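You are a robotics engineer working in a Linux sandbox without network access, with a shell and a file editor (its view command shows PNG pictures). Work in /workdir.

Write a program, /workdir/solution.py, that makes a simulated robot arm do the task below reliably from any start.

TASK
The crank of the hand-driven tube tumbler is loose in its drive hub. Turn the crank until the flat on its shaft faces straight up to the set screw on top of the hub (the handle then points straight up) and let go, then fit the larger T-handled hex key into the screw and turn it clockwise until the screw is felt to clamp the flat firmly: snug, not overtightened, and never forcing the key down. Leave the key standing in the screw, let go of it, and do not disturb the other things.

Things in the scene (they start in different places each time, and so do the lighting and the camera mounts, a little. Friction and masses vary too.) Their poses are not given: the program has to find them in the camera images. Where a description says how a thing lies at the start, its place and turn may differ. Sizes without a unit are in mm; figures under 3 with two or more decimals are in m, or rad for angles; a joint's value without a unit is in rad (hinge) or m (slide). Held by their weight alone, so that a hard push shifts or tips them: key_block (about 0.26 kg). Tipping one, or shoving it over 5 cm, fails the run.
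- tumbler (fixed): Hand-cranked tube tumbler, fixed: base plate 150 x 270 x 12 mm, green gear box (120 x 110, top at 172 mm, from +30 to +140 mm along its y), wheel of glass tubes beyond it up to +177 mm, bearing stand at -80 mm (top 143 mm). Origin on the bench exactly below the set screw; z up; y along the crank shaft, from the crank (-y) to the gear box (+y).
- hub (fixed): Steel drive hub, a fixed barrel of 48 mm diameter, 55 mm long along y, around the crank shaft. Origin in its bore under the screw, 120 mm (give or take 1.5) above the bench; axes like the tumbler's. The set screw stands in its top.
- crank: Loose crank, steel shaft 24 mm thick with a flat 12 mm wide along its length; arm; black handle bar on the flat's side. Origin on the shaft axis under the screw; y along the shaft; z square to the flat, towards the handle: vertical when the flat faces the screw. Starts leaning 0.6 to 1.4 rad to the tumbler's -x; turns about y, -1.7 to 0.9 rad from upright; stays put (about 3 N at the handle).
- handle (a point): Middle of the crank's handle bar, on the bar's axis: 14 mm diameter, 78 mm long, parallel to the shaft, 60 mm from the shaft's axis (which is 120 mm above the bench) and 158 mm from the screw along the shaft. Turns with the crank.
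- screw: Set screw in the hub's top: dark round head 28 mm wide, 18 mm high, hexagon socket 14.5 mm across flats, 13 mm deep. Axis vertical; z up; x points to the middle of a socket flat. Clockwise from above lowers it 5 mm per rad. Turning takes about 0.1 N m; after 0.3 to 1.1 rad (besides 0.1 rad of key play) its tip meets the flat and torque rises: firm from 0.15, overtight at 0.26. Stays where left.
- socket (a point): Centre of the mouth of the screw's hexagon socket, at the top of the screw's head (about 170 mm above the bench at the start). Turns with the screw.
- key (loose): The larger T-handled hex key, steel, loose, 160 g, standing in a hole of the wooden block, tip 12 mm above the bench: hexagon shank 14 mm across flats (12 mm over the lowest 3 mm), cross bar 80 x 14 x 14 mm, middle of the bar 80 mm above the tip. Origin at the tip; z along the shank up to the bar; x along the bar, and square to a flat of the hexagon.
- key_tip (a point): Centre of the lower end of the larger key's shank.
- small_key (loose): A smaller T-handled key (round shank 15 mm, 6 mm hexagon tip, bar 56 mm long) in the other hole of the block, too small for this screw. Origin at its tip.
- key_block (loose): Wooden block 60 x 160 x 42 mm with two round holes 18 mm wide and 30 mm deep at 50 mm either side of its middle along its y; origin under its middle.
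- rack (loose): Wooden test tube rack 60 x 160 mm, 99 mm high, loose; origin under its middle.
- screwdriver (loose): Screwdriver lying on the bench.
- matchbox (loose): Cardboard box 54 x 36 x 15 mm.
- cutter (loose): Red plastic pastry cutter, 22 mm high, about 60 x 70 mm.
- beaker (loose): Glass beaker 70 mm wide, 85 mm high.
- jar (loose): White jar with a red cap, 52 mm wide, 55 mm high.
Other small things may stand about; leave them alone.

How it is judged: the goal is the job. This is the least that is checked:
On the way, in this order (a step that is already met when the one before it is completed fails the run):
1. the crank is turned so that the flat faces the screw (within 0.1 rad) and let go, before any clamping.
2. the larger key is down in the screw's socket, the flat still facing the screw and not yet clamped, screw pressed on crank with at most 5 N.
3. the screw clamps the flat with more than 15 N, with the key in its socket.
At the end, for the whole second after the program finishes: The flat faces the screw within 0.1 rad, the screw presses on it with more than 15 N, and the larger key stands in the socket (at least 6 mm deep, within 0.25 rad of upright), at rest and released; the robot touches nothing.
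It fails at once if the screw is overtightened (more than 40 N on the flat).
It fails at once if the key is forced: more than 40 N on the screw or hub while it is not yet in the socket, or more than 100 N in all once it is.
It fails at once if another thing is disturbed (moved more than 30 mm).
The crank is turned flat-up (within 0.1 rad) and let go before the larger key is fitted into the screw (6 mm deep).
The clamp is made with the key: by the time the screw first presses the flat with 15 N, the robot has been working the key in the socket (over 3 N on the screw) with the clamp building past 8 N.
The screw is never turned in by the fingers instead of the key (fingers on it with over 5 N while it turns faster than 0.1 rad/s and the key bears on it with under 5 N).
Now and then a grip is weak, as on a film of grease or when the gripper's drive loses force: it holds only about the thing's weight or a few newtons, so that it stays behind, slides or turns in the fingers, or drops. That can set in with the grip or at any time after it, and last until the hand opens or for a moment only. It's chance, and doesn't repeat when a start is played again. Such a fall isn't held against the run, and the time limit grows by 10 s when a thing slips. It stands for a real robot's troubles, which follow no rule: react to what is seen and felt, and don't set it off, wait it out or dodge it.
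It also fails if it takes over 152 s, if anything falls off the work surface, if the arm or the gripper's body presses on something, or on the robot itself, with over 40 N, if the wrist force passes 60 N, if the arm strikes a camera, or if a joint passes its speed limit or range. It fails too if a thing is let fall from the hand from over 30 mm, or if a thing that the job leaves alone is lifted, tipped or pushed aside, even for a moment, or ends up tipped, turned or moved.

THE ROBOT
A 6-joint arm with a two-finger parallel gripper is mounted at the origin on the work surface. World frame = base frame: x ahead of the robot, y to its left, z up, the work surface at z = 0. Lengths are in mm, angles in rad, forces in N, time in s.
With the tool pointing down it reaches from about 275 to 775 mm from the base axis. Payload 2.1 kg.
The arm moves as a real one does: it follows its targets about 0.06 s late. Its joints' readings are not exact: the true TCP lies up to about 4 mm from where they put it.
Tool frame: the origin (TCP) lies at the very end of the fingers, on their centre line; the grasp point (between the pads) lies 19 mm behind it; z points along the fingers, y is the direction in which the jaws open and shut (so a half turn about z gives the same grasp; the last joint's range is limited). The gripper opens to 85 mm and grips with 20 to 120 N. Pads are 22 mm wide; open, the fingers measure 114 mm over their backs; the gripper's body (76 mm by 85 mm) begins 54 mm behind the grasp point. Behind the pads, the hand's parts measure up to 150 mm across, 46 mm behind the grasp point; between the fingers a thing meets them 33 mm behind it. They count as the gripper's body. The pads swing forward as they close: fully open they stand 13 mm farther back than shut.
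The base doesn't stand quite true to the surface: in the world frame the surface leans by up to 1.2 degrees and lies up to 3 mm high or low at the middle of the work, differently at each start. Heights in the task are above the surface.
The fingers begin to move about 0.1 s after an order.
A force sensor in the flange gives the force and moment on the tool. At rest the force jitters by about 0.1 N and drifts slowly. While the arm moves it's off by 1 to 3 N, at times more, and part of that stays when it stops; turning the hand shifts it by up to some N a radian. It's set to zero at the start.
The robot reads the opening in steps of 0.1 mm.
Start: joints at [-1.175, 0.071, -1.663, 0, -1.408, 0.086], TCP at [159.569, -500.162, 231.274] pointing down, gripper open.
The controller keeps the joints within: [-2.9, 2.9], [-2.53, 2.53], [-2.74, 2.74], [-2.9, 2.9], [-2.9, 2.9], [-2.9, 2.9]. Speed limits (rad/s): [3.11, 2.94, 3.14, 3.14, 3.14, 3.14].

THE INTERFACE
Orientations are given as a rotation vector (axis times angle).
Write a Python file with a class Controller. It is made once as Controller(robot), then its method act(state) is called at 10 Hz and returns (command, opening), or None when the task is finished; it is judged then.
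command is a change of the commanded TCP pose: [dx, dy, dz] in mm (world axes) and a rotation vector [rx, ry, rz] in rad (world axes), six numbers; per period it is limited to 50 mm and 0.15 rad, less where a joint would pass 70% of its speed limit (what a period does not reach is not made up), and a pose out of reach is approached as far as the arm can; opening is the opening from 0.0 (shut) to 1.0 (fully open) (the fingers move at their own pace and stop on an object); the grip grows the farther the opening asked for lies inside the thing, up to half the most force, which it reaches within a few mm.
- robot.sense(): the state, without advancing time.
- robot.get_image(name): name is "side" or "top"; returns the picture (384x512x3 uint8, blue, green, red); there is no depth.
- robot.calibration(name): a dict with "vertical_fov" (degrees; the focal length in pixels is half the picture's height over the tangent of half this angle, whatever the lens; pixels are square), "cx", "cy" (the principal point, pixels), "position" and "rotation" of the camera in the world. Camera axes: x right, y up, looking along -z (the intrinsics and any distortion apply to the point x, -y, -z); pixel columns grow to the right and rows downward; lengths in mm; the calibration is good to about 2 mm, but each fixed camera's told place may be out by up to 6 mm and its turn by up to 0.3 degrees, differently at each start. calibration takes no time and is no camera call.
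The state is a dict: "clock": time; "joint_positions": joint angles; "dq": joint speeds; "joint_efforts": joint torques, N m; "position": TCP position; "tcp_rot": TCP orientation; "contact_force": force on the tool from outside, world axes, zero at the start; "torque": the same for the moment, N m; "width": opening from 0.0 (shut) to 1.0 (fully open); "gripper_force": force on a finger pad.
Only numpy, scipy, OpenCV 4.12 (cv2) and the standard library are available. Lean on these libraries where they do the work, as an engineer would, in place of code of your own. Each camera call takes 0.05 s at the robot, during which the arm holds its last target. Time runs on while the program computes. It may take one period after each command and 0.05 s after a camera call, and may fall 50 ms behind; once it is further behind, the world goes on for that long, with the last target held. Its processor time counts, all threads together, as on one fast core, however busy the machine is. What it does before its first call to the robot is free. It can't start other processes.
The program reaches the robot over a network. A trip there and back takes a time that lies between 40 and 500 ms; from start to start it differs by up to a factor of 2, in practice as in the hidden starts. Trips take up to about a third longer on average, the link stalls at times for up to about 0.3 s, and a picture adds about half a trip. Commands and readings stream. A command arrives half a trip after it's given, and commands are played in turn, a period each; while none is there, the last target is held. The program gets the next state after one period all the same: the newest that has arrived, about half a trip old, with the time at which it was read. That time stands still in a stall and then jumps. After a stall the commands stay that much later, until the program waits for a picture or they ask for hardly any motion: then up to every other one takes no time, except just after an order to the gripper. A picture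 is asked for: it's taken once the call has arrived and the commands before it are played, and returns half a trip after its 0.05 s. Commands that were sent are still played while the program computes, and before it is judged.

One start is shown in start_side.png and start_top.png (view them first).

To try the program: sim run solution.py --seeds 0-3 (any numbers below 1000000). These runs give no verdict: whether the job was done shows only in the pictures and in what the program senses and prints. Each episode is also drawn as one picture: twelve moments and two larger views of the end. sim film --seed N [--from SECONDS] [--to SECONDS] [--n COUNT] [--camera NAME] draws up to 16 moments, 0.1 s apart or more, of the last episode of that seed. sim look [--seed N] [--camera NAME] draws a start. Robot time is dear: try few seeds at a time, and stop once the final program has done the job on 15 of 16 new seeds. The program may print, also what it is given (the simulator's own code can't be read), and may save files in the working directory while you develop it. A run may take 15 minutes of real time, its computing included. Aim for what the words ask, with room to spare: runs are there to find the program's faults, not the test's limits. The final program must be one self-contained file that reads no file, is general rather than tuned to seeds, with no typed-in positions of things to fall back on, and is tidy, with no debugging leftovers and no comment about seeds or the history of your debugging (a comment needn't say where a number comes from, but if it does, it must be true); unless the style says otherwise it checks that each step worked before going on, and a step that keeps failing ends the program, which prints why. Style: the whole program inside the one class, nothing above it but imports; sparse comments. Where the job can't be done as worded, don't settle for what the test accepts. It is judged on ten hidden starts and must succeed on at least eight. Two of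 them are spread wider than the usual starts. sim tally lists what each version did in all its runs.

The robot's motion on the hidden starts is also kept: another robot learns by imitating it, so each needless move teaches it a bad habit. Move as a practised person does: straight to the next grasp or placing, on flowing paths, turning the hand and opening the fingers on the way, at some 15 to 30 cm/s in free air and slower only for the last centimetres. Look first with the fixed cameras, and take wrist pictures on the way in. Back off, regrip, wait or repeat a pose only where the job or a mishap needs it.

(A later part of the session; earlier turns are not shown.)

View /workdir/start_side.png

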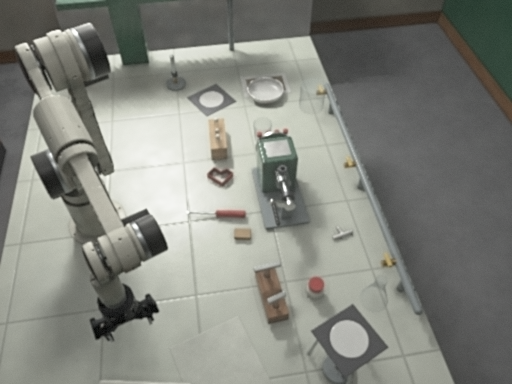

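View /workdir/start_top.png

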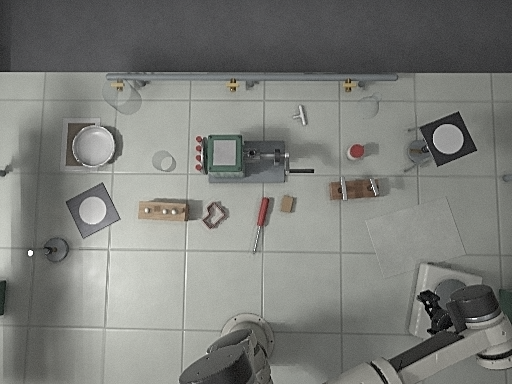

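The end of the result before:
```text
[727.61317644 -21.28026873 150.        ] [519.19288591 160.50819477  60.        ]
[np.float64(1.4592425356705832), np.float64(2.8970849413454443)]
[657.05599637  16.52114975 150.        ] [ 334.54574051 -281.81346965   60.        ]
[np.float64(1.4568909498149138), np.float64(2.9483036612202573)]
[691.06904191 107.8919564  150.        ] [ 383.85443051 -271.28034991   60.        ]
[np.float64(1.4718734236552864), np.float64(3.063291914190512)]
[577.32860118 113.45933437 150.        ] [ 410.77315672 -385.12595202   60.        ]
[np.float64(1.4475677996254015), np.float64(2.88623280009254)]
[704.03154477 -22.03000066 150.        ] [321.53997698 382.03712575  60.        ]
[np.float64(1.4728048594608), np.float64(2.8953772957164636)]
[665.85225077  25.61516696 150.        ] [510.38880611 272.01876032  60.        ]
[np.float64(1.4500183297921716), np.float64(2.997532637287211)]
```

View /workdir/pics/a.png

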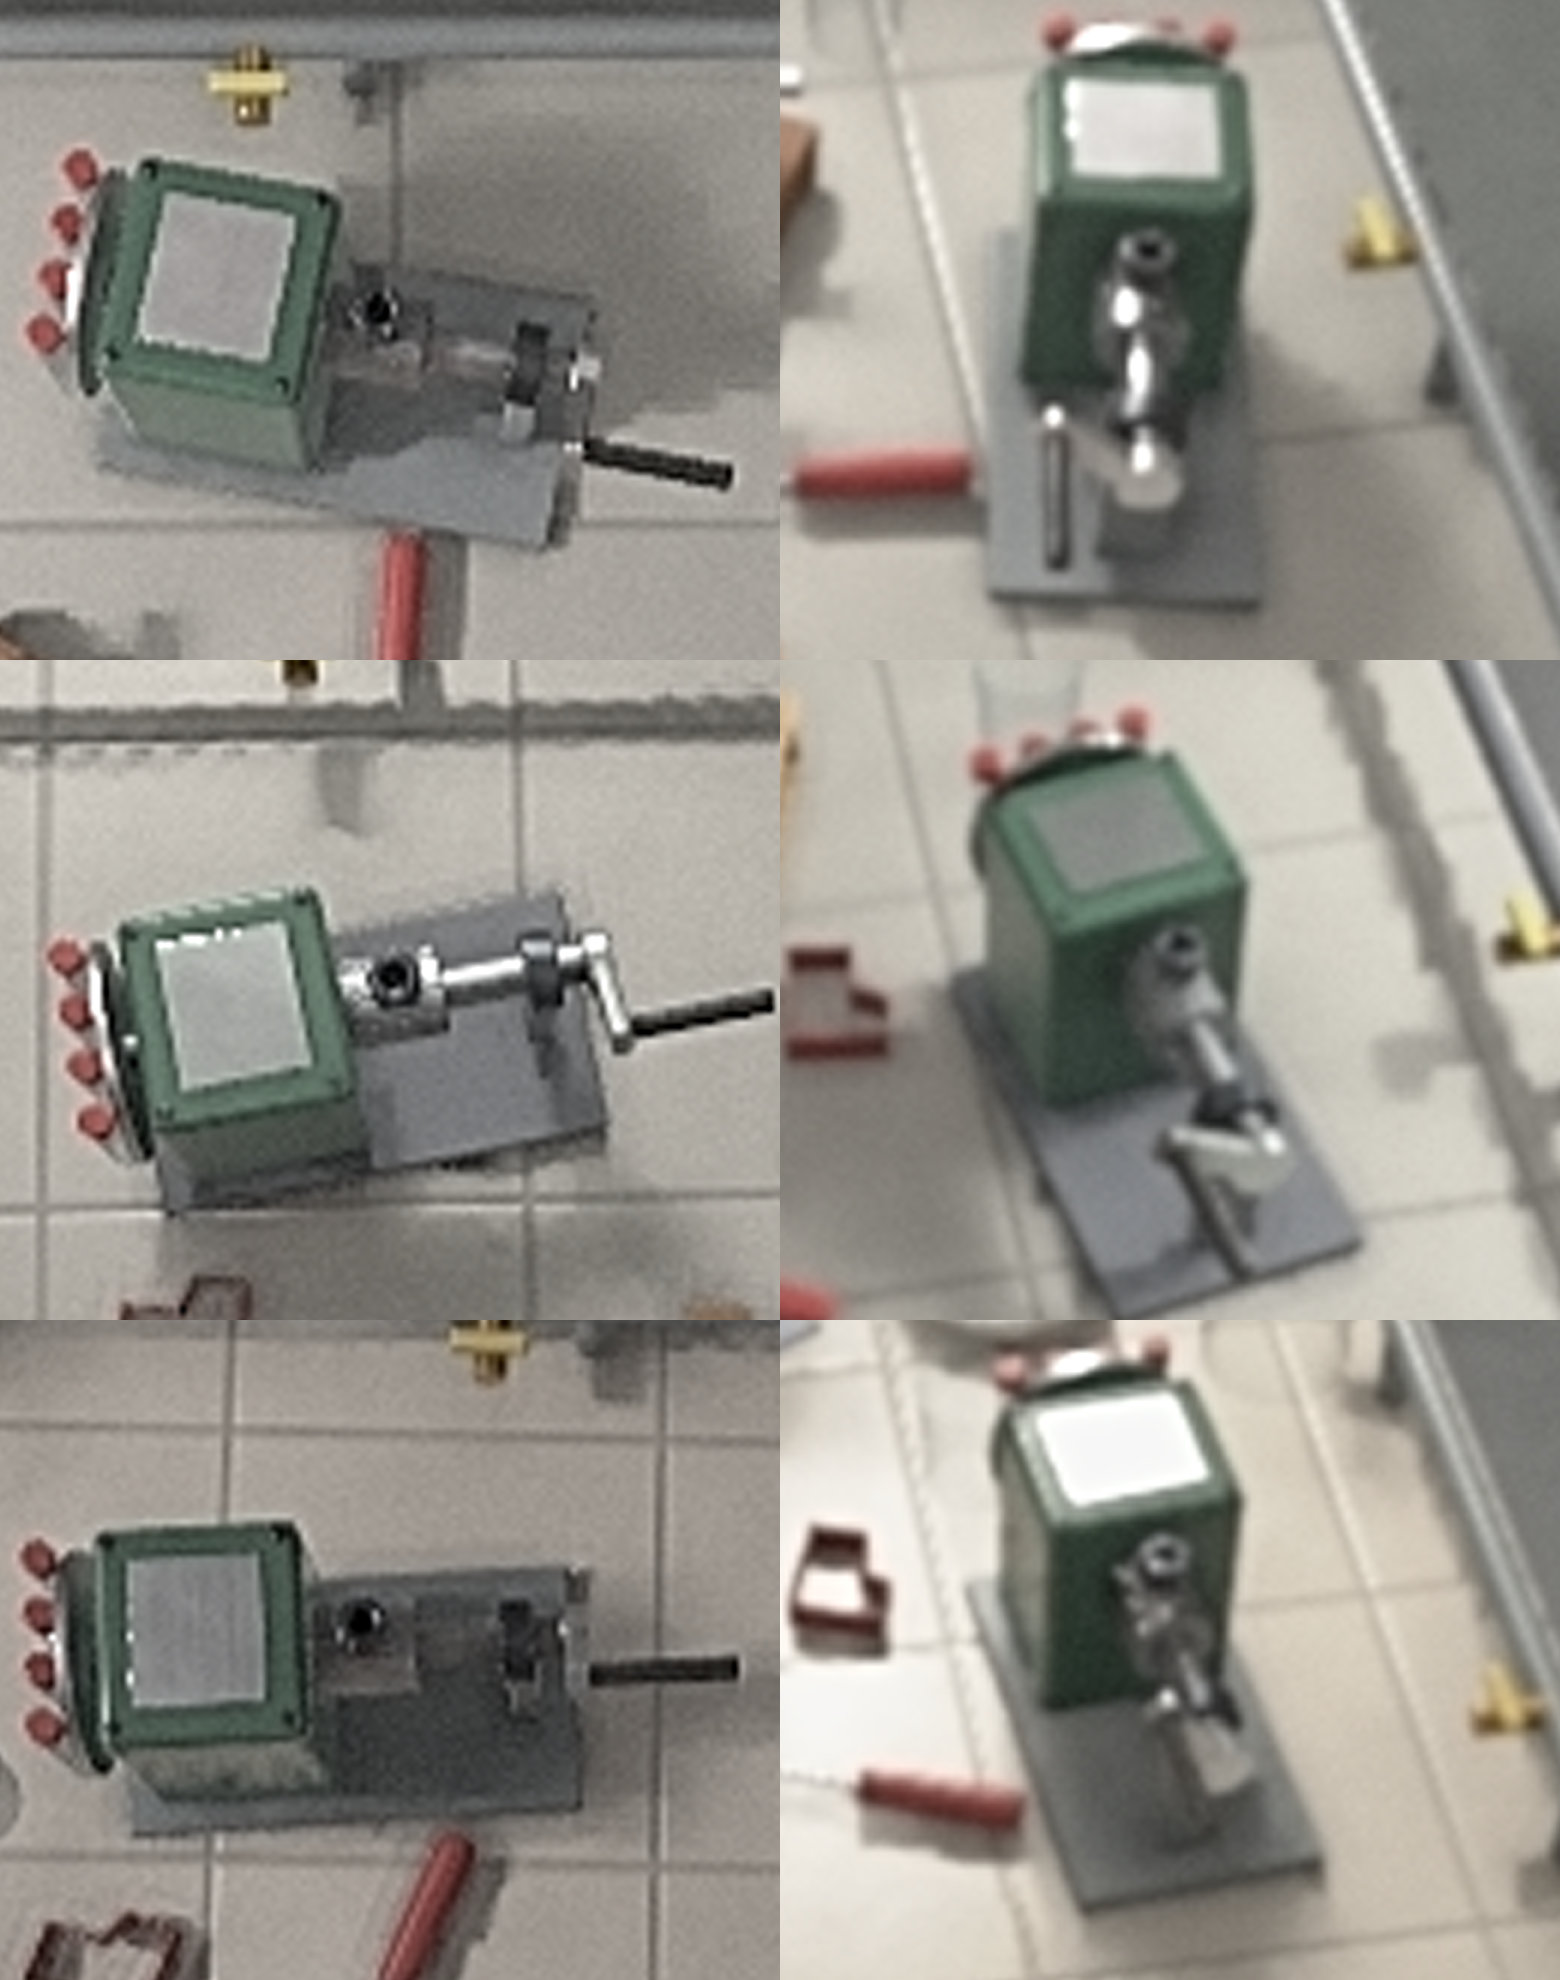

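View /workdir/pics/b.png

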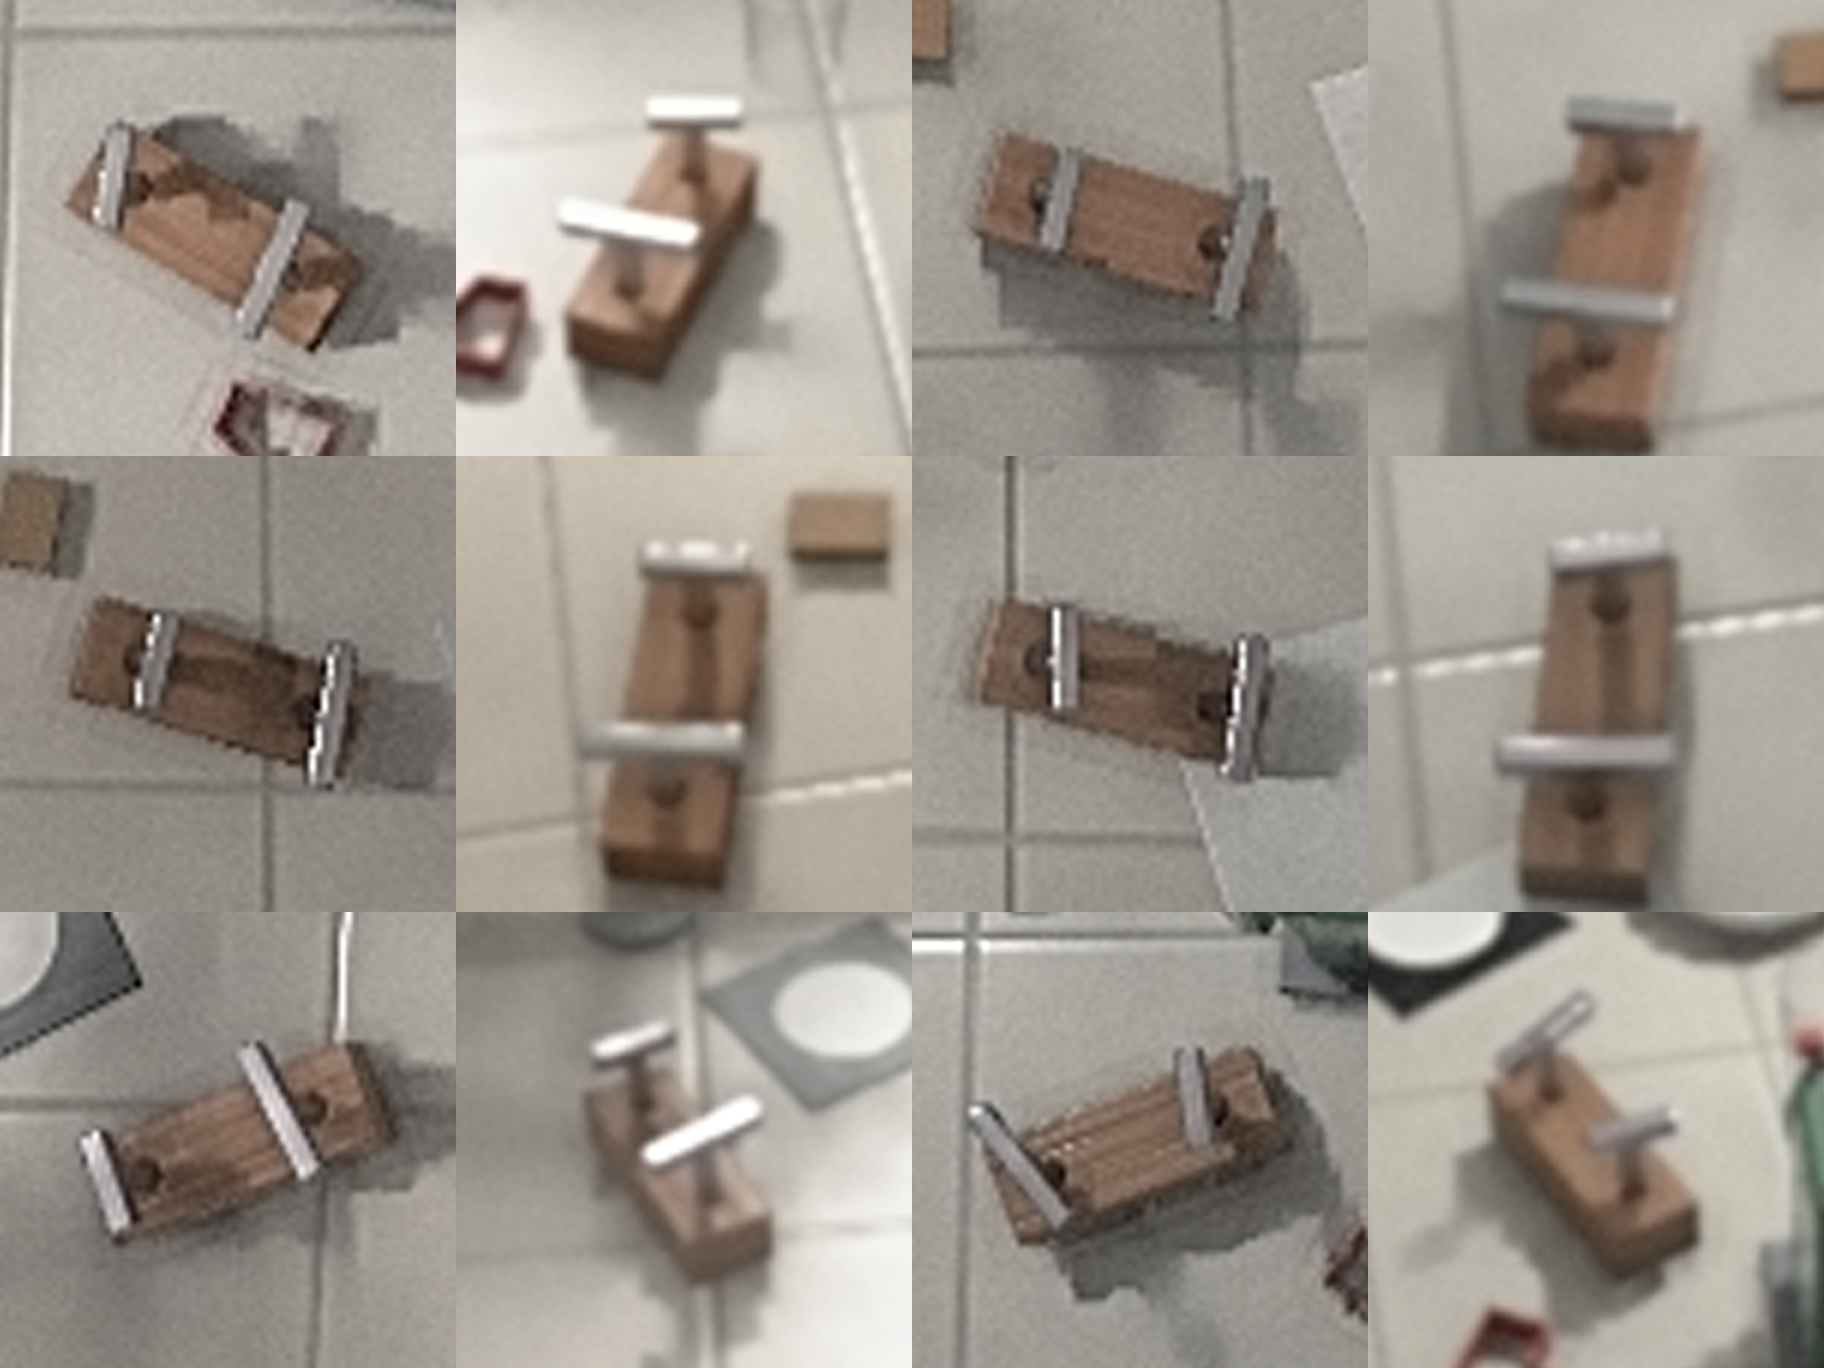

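```bash
cd /workdir; cat > v1.py <<'E'
from util import *
from scipy import ndimage as ni, optimize as op
def rot(a): return np.array([[np.cos(a),-np.sin(a)],[np.sin(a),np.cos(a)]])
def samp(im,c,xy,z):
    uv=proj(c,np.concatenate([xy,np.full(xy.shape[:-1]+(1,),z)],-1)).astype(np.float32)
    return cv2.remap(im,uv[...,0],uv[...,1],cv2.INTER_CUBIC)
def rect(im,c,o,a,z,xs,ys):
    g=np.stack(np.meshgrid(xs,ys,indexing='ij'),-1)@rot(a).T+o
    return samp(im,c,g,z)
def fit(im,c,p,z):
    t=np.linspace(-.85,.85,24);o=np.ones(24)
    U=np.array([np.c_[o,t],np.c_[-o,t],np.c_[t,o],np.c_[t,-o]]);N=np.array([[1,0],[-1,0],[0,1],[0,-1]])[:,None]*2.
    def f(p):
        q=U*p[3:5];M=rot(p[2]/40).T
        d=samp(im,c,(q+N)@M+p[:2],z)-samp(im,c,(q-N)@M+p[:2],z)
        return -np.sqrt(np.linalg.norm(d,axis=-1)+3).mean()
    p=np.array(p,float);p[2]*=40
    r=op.minimize(f,p,method='Nelder-Mead',options=dict(initial_simplex=np.vstack([p,p+np.eye(5)*1.5]),xatol=.03,fatol=1e-3)).x
    r[2]/=40;return r
if __name__=='__main__':
  np.set_printoptions(precision=3,suppress=True,linewidth=150)
  acc={};W=[]
  for i in range(12):
    d=load(i);out=[]
    for n in('top','side'):
        im=d['im'][n][0].astype(np.float32);c=d['cal'][n]
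        xs=np.arange(200,860,2.);ys=np.arange(-560,560,2.)
        r=cv2.GaussianBlur(rect(im,c,0,0,172,xs,ys),(0,0),1)
        g=(r[...,1]-r[...,2])/(r.sum(-1)/3+10)
        if n=='top':
            r2=cv2.GaussianBlur(rect(im,c,0,0,42,xs,ys),(0,0),1);s=r2.sum(-1)/3+10
            W.append(np.dstack([r2[...,0]*0,(r2[...,1]-r2[...,0])/s*400,(r2[...,2]-r2[...,1])/s*400]).clip(0,255))
        m=g>.13;h=ni.binary_fill_holes(m)&~m
        l,k=ni.label(h);j=np.argmax(np.bincount(l.ravel())[1:])+1
        pts=np.argwhere(l==j)*2.+[xs[0],ys[0]]
        (x,y),s,a=cv2.minAreaRect(pts.astype(np.float32));a=np.radians((a+45)%90-45)
        p=fit(cv2.GaussianBlur(im,(0,0),.7),c,[x,y,a,40,35],172);out.append(p)
        for z in(172,120,12):
            acc.setdefault((n,z),[]).append(rect(im,c,p[:2],p[2],z,np.arange(-100,100,.4),np.arange(-300,100,.4)))
    print(i,out[0],out[1]-out[0])
  cv2.imwrite('pics/a.png',grid([np.mean(acc[n,z],0) for z in(172,120,12) for n in('top','side')],2))
  cv2.imwrite('pics/b.png',grid(W,3))
E
python3 v1.py
```

View /workdir/pics/a.png

View /workdir/pics/b.png

```text
Traceback (most recent call last):
  File "/workdir/v1.py", line 34, in <module>
    l,k=ni.label(h);j=np.argmax(np.bincount(l.ravel())[1:])+1
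                      ~~~~~~~~~^^^^^^^^^^^^^^^^^^^^^^^^^^^^
ValueError: attempt to get argmax of an empty sequence
```

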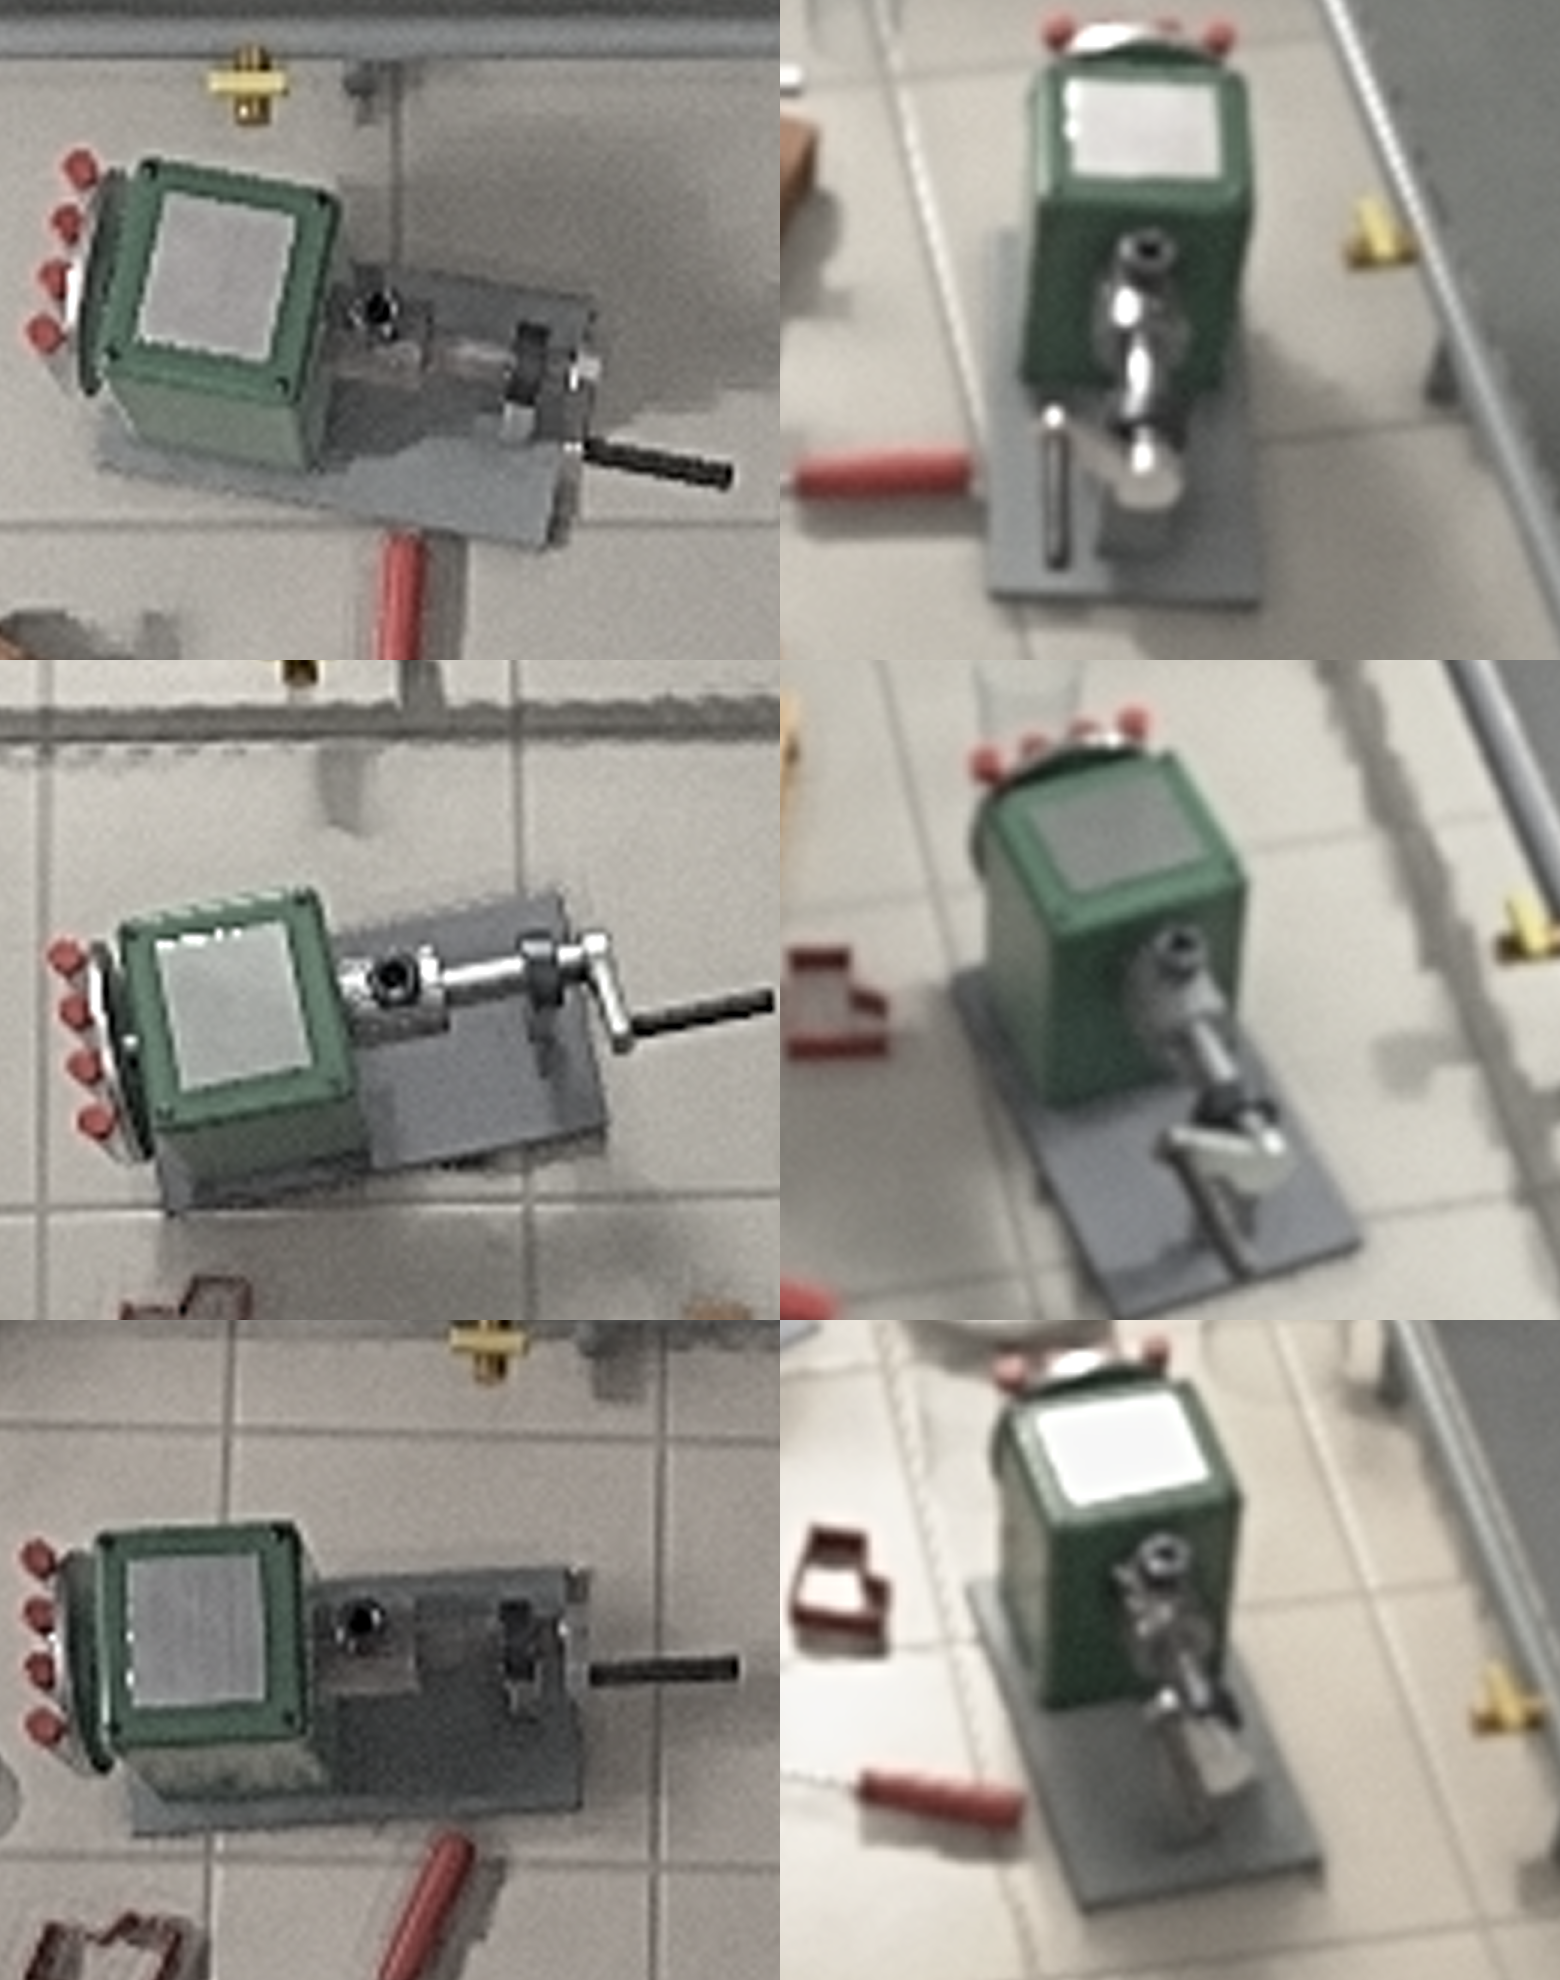

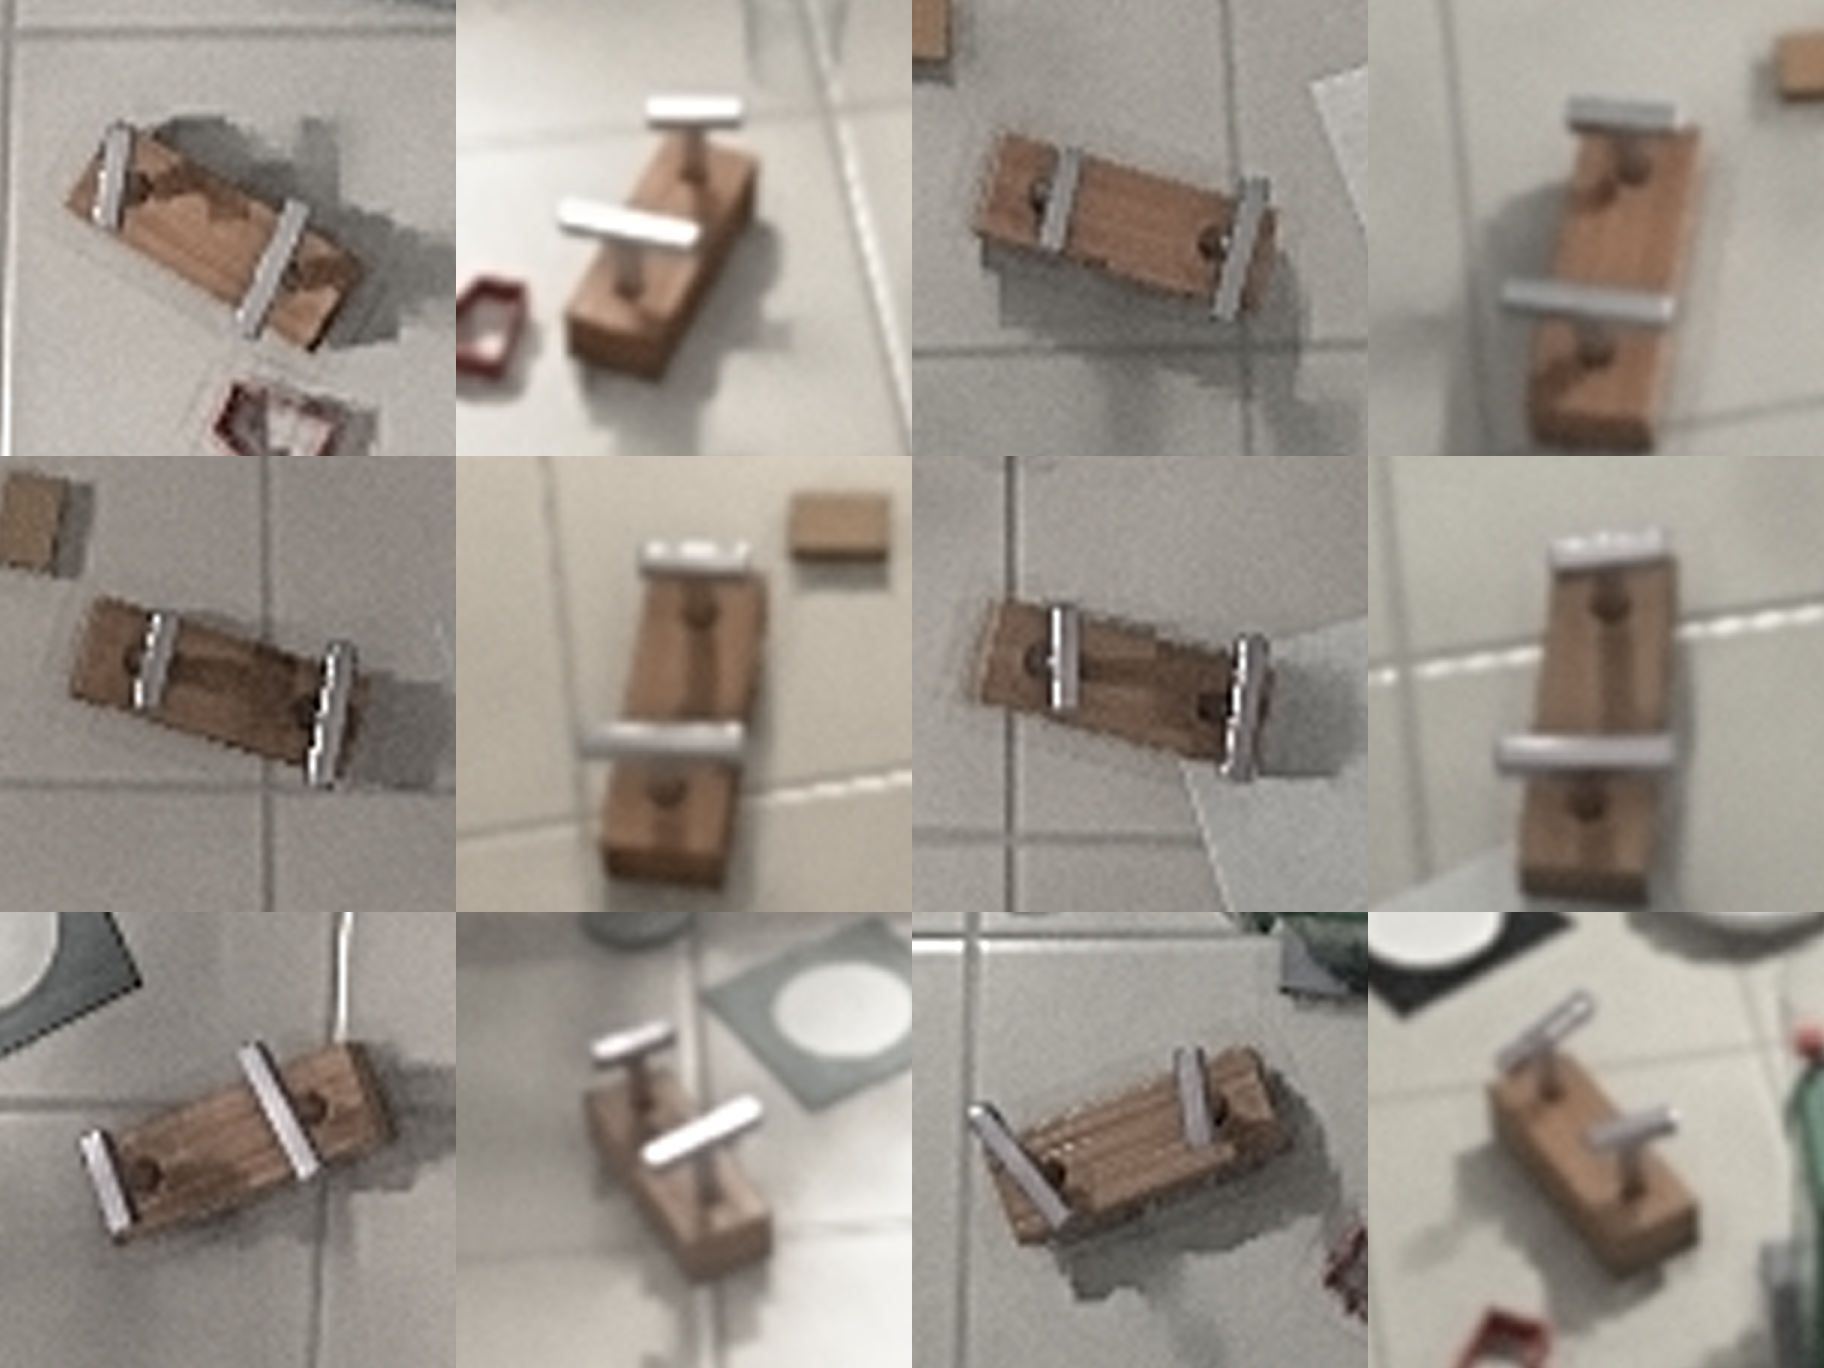

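```bash
cd /workdir; python3 - <<'E'
s=open('v1.py').read()
a=s.index("        m=g>.13");b=s.index("        p=fit(")
s=s[:a]+'''        g=g.clip(0,.2);best=[]
        for a in np.arange(-.75,.76,.1):
            q=np.abs(np.stack(np.meshgrid(*[np.arange(-80,81,2.)]*2,indexing='ij'),-1)@rot(a))
            inn=(q<[40,35]).all(-1);ring=(q<[58,53]).all(-1)&~inn
            T=(ring/ring.sum()-inn/inn.sum()).astype(np.float32)
            _,v,_,l=cv2.minMaxLoc(cv2.matchTemplate(g,T,cv2.TM_CCORR));best.append((v,xs[l[1]+40],ys[l[0]+40],a))
        v,x,y,a=max(best);print(round(v,2),end=' ')
'''+s[b:]
open('v1.py','w').write(s)
E
python3 v1.py
```

```text
0.15 0.1 0 [738.526  66.84   -0.197  39.976  35.174] [-10.731   4.297   0.001   1.081   0.923]
0.12 0.11 1 [637.212  95.895   0.169  39.572  34.103] [  3.763 -15.055   0.008  -0.574  -0.516]
0.13 0.05 2 [683.222 202.967   0.064  39.896  35.73 ] [   5.388 -116.31    -0.412  -12.452   -5.064]
0.14 0.06 3 [584.016 198.941  -0.006  39.612  34.666] [  0.79  -15.885   0.01    3.131   5.436]
0.13 0.05 4 [716.424  60.146  -0.177  39.242  34.705] [-1.636  5.09   0.005  1.77   1.323]
0.13 0.09 5 [671.013 121.978  -0.101  39.176  34.511] [0.642 9.677 0.012 2.751 4.424]
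0.11 0.12 6 [523.644  44.377  -0.048  39.707  34.664] [ 5.587  9.689 -0.019  0.998 -0.191]
0.13 0.06 7 [572.489  50.958  -0.108  39.823  34.92 ] [-3.678 10.117  0.004  1.639  3.121]
0.12 0.07 8 [614.1    43.363   0.11   39.598  34.957] [-3.98  -5.522  0.009  1.033  1.06 ]
0.13 0.02 9 [694.276  38.253   0.1    39.332  34.996] [-11.725  -7.697  -0.032   5.211   4.21 ]
0.12 0.06 10 [725.754 165.412  -0.152  39.393  34.501] [-3.863 16.022  0.023  1.256  0.321]
0.12 0.01 11 [551.799 164.312  -0.011  39.328  34.622] [ 7.911 -7.551 -0.066  7.659  3.356]
[ WARN:0@4.042] global loadsave.cpp:1063 imwrite_ Unsupported depth image for selected encoder is fallbacked to CV_8U.
```

View /workdir/pics/a.png

View /workdir/pics/b.png

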